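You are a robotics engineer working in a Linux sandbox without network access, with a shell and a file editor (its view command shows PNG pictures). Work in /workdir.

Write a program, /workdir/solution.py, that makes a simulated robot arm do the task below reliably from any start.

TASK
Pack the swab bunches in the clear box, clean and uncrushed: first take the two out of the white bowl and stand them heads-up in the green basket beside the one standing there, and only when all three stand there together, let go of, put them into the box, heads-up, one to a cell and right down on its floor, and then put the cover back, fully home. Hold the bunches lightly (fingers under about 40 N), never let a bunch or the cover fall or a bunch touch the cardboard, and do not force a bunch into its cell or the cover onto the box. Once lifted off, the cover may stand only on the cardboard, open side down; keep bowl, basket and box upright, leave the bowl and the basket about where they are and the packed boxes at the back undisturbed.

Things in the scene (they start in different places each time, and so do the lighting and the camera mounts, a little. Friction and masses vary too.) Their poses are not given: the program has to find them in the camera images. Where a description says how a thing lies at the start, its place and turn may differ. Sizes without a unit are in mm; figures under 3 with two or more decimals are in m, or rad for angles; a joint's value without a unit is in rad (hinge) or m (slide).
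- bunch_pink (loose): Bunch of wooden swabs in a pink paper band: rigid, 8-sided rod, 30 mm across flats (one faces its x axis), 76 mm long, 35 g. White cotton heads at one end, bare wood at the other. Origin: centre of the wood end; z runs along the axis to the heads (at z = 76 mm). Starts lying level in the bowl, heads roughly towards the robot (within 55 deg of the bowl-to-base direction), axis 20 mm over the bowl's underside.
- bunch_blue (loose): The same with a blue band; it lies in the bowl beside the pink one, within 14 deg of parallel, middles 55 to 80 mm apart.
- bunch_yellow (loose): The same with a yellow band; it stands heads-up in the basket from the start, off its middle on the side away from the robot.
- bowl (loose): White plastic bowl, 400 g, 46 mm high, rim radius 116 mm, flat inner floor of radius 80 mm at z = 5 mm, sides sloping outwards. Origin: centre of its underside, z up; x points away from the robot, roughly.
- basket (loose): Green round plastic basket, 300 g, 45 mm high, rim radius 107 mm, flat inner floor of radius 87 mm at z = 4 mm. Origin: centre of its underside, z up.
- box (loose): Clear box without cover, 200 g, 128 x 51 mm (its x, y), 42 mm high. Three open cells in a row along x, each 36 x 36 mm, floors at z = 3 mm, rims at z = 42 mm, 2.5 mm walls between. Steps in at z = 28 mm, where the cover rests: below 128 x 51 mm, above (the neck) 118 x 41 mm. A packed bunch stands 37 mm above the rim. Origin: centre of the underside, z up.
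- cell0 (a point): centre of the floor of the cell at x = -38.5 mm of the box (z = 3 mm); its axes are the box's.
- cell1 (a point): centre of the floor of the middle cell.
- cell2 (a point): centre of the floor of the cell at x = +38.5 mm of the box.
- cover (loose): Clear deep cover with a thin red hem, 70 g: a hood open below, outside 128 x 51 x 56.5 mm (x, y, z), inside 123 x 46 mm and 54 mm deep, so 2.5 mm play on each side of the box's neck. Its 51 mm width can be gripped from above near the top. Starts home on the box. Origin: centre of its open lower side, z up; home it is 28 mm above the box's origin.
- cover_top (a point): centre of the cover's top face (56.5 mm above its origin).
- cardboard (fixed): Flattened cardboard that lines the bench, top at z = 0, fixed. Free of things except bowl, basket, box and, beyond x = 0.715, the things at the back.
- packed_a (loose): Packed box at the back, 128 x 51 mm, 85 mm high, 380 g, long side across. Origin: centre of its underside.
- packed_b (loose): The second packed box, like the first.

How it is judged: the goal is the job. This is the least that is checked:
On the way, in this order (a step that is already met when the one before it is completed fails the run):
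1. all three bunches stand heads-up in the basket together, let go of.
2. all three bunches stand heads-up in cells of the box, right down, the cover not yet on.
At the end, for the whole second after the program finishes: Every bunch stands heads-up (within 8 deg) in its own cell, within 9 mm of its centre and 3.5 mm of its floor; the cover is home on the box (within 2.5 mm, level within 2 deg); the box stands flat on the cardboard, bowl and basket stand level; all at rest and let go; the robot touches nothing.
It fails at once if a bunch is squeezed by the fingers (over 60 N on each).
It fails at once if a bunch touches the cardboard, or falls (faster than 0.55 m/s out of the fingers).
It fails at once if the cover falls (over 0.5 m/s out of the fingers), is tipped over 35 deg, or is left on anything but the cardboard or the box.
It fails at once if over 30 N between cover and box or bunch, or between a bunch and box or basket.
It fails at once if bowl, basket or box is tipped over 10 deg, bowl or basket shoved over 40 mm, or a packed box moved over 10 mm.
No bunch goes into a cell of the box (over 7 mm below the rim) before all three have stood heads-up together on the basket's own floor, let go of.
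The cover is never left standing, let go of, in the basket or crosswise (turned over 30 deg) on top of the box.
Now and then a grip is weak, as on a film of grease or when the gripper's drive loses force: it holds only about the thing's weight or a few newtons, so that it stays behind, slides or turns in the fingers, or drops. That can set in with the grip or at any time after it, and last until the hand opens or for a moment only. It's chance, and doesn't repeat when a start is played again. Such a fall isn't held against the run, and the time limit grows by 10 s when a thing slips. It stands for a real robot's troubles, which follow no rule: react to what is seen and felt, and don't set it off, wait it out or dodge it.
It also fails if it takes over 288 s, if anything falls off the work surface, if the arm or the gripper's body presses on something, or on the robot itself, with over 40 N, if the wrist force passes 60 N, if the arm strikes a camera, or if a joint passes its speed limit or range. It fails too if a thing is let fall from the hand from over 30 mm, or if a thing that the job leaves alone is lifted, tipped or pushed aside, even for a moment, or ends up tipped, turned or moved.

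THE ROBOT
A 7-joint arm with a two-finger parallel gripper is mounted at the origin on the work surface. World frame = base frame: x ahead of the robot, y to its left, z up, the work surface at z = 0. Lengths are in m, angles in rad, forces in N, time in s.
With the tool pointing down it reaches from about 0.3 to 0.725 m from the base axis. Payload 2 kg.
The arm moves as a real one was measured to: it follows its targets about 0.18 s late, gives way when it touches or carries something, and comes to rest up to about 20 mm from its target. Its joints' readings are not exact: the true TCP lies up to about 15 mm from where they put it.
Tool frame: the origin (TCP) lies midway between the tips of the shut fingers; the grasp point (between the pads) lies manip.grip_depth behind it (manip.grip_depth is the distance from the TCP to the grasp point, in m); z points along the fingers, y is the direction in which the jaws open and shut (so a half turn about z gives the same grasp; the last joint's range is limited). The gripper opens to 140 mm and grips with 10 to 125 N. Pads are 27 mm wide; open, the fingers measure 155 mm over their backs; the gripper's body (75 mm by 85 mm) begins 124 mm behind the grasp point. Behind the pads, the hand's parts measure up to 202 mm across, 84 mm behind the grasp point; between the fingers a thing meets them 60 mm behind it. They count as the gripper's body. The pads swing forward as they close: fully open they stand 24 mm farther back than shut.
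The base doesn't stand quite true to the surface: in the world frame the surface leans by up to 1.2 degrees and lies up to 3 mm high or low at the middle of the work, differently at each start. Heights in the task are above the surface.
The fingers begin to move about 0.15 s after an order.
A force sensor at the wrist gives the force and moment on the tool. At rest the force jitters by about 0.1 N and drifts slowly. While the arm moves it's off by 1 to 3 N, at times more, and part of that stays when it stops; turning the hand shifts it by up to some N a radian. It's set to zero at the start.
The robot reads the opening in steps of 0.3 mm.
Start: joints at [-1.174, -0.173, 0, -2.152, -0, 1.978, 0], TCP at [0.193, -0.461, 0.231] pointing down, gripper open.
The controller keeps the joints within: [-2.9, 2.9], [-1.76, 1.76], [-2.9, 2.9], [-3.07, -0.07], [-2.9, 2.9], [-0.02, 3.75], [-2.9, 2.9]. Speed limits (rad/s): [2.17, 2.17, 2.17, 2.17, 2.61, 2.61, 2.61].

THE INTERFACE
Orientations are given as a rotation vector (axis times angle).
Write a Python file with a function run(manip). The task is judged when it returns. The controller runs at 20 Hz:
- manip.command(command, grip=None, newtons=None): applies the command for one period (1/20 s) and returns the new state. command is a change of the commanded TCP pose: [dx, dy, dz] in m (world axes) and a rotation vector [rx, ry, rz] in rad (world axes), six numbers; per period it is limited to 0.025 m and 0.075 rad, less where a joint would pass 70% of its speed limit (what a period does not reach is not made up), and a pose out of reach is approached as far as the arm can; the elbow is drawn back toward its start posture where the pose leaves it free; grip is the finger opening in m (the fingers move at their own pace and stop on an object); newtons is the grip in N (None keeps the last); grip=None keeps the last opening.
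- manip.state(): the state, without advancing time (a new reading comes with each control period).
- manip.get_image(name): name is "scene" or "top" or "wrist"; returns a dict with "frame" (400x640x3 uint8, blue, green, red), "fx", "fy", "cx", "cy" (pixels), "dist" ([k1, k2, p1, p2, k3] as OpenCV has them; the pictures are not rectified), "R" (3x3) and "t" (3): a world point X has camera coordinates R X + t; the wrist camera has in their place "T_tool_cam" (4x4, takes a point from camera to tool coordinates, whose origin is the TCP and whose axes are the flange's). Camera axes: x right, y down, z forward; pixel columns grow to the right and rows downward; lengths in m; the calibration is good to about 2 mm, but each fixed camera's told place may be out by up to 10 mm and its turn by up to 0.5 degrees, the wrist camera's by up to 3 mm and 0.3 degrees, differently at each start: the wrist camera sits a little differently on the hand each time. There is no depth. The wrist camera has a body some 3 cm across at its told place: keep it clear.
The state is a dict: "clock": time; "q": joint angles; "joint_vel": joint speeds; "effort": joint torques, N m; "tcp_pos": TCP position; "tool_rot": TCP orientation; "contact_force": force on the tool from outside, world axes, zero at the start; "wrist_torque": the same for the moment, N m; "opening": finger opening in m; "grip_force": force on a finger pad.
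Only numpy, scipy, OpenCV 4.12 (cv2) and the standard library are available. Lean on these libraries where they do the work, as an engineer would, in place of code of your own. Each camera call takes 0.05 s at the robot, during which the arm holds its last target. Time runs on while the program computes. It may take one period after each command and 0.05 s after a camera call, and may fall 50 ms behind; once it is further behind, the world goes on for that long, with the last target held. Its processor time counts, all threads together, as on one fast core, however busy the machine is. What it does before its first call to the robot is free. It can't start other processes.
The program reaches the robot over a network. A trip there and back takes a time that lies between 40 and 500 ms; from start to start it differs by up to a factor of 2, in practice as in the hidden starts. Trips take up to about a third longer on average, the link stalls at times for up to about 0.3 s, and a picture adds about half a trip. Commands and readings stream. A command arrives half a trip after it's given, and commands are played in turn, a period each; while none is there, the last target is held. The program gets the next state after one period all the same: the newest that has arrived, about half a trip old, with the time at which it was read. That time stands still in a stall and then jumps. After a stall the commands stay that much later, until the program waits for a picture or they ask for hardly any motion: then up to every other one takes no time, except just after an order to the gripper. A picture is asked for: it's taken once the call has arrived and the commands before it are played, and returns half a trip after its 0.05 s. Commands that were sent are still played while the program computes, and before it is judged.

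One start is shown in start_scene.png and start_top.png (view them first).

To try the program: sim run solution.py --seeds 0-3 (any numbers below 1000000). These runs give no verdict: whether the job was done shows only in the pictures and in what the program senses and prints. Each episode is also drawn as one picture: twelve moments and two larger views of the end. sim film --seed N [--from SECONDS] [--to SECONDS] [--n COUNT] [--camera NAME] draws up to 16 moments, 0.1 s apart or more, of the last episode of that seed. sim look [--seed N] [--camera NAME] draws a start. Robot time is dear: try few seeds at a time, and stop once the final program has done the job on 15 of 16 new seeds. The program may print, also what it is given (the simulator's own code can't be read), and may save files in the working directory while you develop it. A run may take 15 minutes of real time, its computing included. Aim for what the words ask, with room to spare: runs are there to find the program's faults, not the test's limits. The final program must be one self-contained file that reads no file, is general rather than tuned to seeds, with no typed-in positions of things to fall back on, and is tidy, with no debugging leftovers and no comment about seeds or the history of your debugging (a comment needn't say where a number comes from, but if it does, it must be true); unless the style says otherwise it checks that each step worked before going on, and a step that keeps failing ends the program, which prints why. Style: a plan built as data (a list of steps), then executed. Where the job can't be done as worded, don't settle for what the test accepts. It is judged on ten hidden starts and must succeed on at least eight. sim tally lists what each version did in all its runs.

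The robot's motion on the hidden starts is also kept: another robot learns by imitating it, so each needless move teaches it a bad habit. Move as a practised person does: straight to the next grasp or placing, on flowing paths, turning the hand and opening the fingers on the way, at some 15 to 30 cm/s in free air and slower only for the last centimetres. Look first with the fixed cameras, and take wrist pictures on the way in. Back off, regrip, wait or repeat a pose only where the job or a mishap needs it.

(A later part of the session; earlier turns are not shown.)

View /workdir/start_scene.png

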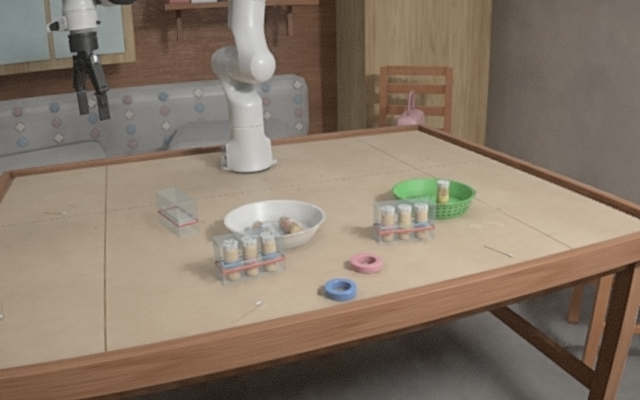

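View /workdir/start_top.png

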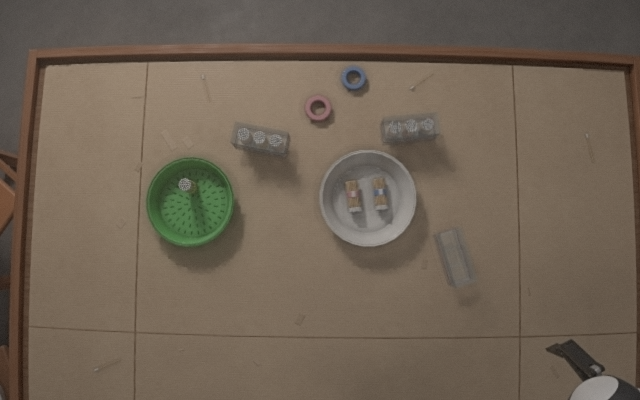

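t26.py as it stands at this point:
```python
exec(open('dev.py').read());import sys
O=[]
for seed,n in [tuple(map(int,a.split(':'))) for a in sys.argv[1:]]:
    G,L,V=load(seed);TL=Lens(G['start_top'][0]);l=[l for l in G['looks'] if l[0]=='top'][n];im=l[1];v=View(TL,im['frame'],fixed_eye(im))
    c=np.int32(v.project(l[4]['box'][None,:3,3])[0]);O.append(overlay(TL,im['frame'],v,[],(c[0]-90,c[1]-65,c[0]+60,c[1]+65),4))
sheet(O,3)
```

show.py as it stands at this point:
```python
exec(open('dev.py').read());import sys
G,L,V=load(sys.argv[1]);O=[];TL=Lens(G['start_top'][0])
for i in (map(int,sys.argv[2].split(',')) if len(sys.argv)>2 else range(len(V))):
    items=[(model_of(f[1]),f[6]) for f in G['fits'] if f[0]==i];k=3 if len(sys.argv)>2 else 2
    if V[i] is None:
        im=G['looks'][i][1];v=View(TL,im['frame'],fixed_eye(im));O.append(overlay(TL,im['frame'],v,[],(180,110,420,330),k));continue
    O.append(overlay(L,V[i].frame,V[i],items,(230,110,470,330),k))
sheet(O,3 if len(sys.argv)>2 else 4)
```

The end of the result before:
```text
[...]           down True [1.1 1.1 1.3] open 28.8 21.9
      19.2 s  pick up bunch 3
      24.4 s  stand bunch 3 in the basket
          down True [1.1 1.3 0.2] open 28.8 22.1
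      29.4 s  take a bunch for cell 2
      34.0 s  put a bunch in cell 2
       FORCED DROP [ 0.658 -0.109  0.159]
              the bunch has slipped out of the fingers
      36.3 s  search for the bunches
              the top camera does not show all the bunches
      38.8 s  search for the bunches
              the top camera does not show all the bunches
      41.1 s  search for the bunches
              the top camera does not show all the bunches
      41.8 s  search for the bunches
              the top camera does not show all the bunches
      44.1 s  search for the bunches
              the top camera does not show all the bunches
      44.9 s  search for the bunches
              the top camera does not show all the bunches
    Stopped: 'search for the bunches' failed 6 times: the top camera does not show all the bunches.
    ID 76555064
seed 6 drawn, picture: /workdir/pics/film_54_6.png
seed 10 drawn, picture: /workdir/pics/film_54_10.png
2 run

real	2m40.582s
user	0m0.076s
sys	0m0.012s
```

```bash
cd /workdir && awk '/61.0 s/,/87.9 s/' o.txt | head -60; timeout 100 python3 t26.py 10:0 6:0 6:1; cp pics/m.png pics/m2.png; timeout 100 python3 show.py 6 10,15,16,17,18,19,22,23,24;
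```

View /workdir/pics/m2.png

View /workdir/pics/m.png

```text
      61.0 s  take a bunch for cell 2
          fit basket_model 0.97 [ 1.8 -2.4  1.8  5.6  4.4 -0. ]
          fit heads_model 0.79 [ 0.2  1.2 -0.1  0.  -0.   0. ]
      65.3 s  put a bunch in cell 2
          fit bunch_model 0.67 [-0.8 -0.1 -0.1  0.  -1.8  0. ]
          fit open_box_model 0.6 [  2.8  -3.8   0.   -0.    0.  -49.1]
          fit bunch_model 0.75 [-0.  -0.1 -0.4  0.2 -3.1  0. ]
          down True [ 0.  -0.3 19.1] open 29.5 21.5
      69.9 s  take a bunch for cell 1
          fit basket_model 0.95 [ 0.2  1.8  0.4  1.7  1.2 -0. ]
          fit heads_model 0.64 [ 1.6 -3.4 -0.1  0.   0.   0. ]
      73.7 s  put a bunch in cell 1
              the bunch has stayed behind
      74.6 s  take a bunch for cell 1
          fit basket_model 0.98 [ 0.6 -0.3  0.1  2.3  1.8  0. ]
          fit heads_model 0.68 [ 1.3 -0.6 -0.1  0.  -0.   0. ]
      76.9 s  put a bunch in cell 1
              the bunch has stayed behind
      77.7 s  take a bunch for cell 1
          fit basket_model 1.0 [-0.1  0.3  0.2  2.6  1.5 -0. ]
          fit heads_model 0.71 [ 1.9 -0.5 -0.1  0.  -0.  -0. ]
      80.0 s  put a bunch in cell 1
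          fit bunch_model 0.58 [-0.4 -0.1 -0.3  0.  -2.2 -0. ]
          fit open_box_model 0.89 [  0.3   0.1  -0.   -0.   -0.  -15.8]
          fit bunch_model 0.67 [-0.1  0.   0.5 -0.1 -4.5 -0. ]
          down False [-2.   0.8 38.5] open 28.8 22.5
              the bunch does not go down into its cell
      84.0 s  put a bunch in cell 1
          fit bunch_model 0.71 [-0.2 -0.  -1.2 -0.  -1.4  0. ]
          fit open_box_model 0.85 [-1.4 -0.5 -0.1 -0.  -0.  -7.3]
          down True [-1.   0.7 -1. ] open 28.8 22.2
      87.9 s  take a bunch for cell 0
```

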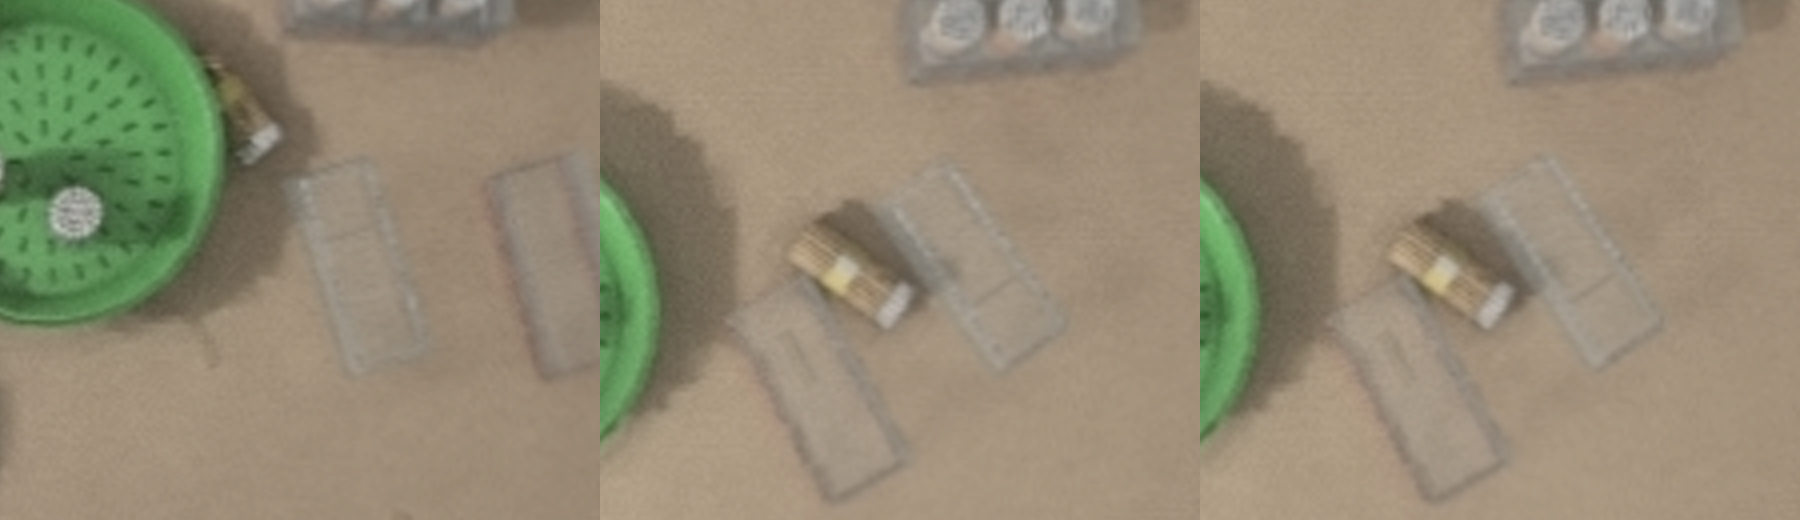

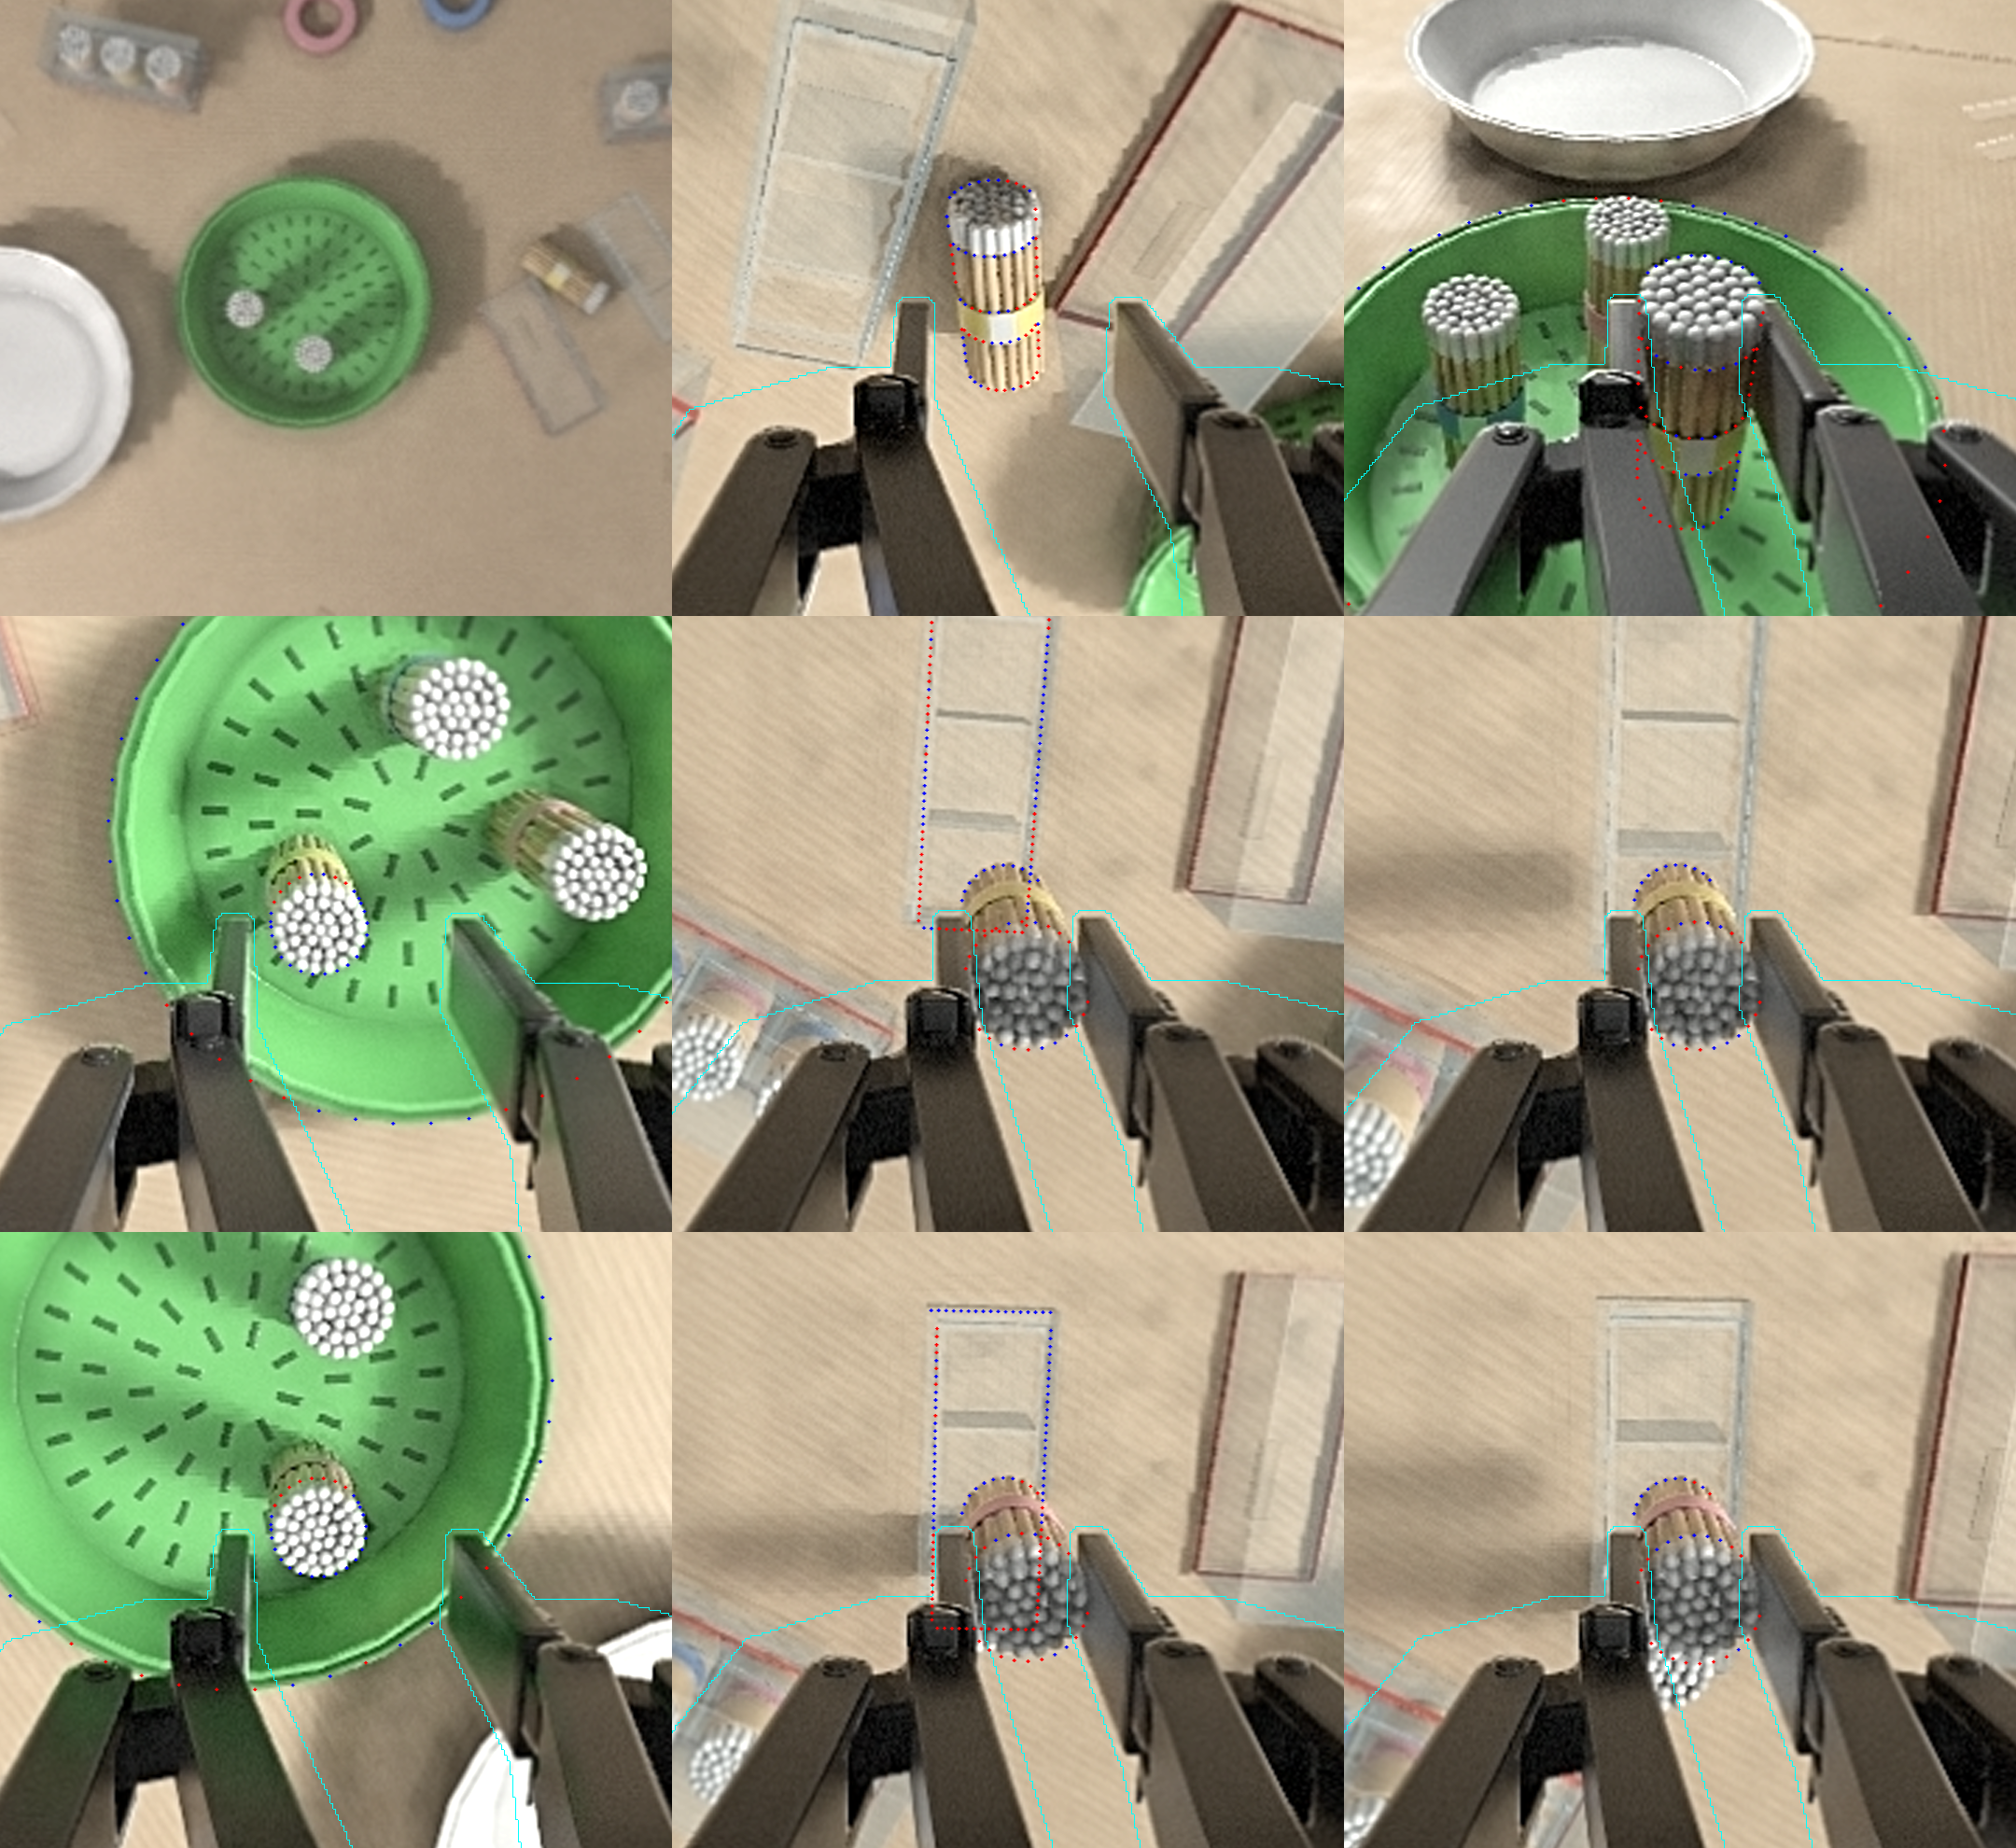

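```bash
cd /workdir && cat > t27.py <<'E'
exec(open('dev.py').read());import sys
O=[];R=[]
for seed in (0,1,2,3,4,5,7,8,9,12,13,14,20):
    G,L,V=load(seed);f=G['fits'][[f[0] for f in G['fits']].index(0)];box=fit(V[0],cover_model,*f[2:6]).pose@pose(-BOX_STEP*UP)
    for k,f in enumerate([f for f in G['fits'] if f[1]=='open_box_model']):
        v=V[f[0]];r=fit(v,open_box_model,box,f[3],f[4],f[5]);e=twist(np.eye(4),inverse(box)@r.pose)[[0,1,5]]*1e3;R.append(e)
        if abs(e[0])>2 or len(R)%12==0:
            print(seed,k,e.round(1),r.quality);u=np.int32(v.project(apply(box,[[-.06,0,.03]]))[0]);c=(u[0]-38,u[1]-18,u[0]+38,u[1]+38)
            g=lambda x:cv2.cvtColor(cv2.resize(np.uint8(np.clip(x[c[1]:c[3],c[0]:c[2]],0,255)),None,fx=5,fy=5,interpolation=cv2.INTER_CUBIC),8)
            O+=[overlay(L,v.frame,v,[(open_box_model,r.pose)],c,5),g(v.layers[COOL]*900+30)]
sheet(O,4);print(np.median(R,0),np.std(R,0))
E
timeout 100 python3 t27.py
```

View /workdir/pics/m.png

```text
1 2 [-4.  -0.6  3.6] 0.6097560975609756
2 3 [ 0.   0.5 -0.8] 0.7142857142857143
5 3 [-0.8  1.1 -6.7] 0.6909090909090909
7 3 [-4.3  0.3 -6.3] 0.5857142857142857
8 3 [-2.4 -0.7 -7.4] 0.8571428571428571
8 4 [-3.1 -0.6 -8.7] 0.9056603773584906
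9 2 [-1.7 -0.7  0.2] 0.8751608751608753
20 2 [ 0.8  0.7 -1.5] 0.8717948717948718
[ 0.1634  0.3039 -2.2794] [1.2608 1.3069 4.1152]
```

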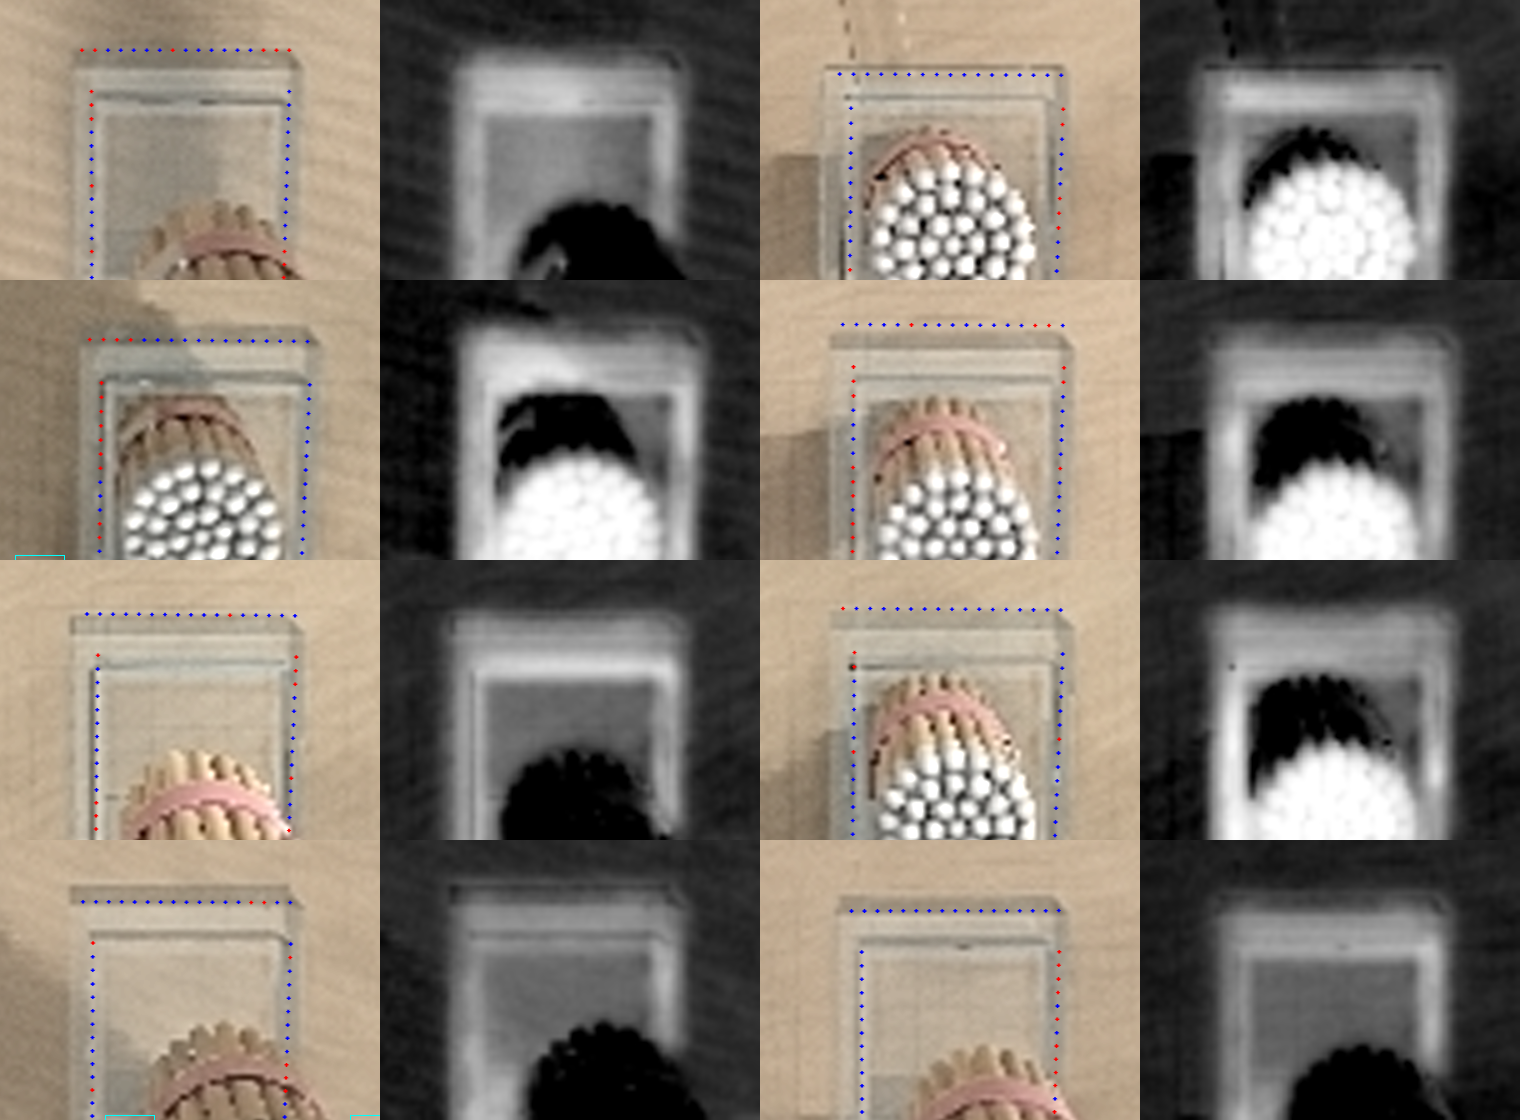

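```bash
cd /workdir && cat > t28.py <<'E'
exec(open('dev.py').read());import sys
D=[]
for seed in (0,1,2,4,5,7,9,12,13,14,20,10):
    G,L,V=load(seed);f=G['fits'][[f[0] for f in G['fits']].index(0)];box=fit(V[0],cover_model,*f[2:6]).pose@pose(-BOX_STEP*UP)
    D+=[(V[f[0]],box,f,k) for k,f in enumerate([f for f in G['fits'] if f[1]=='open_box_model'])]
# luminance profile along x at rim height
O=[]
for v,box,f,k in sorted(D,key=lambda d:d[3]):
    x,y=np.meshgrid(np.arange(-.075,.03,.00025),np.linspace(-.014,.014,15));P=np.stack([x,y,0*x+.042],-1)
    px=np.float32(v.project(apply(box,P.reshape(-1,3)))).reshape(*x.shape,2);g=np.median(cv2.remap(v.layers[DARK],px,None,1),0);g=g/np.median(g)
    r=np.tile(np.uint8(np.clip(128+(g-cv2.blur(g[None],(25,1))[0])*1500,0,255)),(14,1));r[:3,[60,72,84,218,228]]=255;O.append(r)
cv2.imwrite('pics/m.png',cv2.resize(np.vstack(O),None,fx=3,fy=1.5,interpolation=0))
E
timeout 100 python3 t28.py
```

View /workdir/pics/m.png

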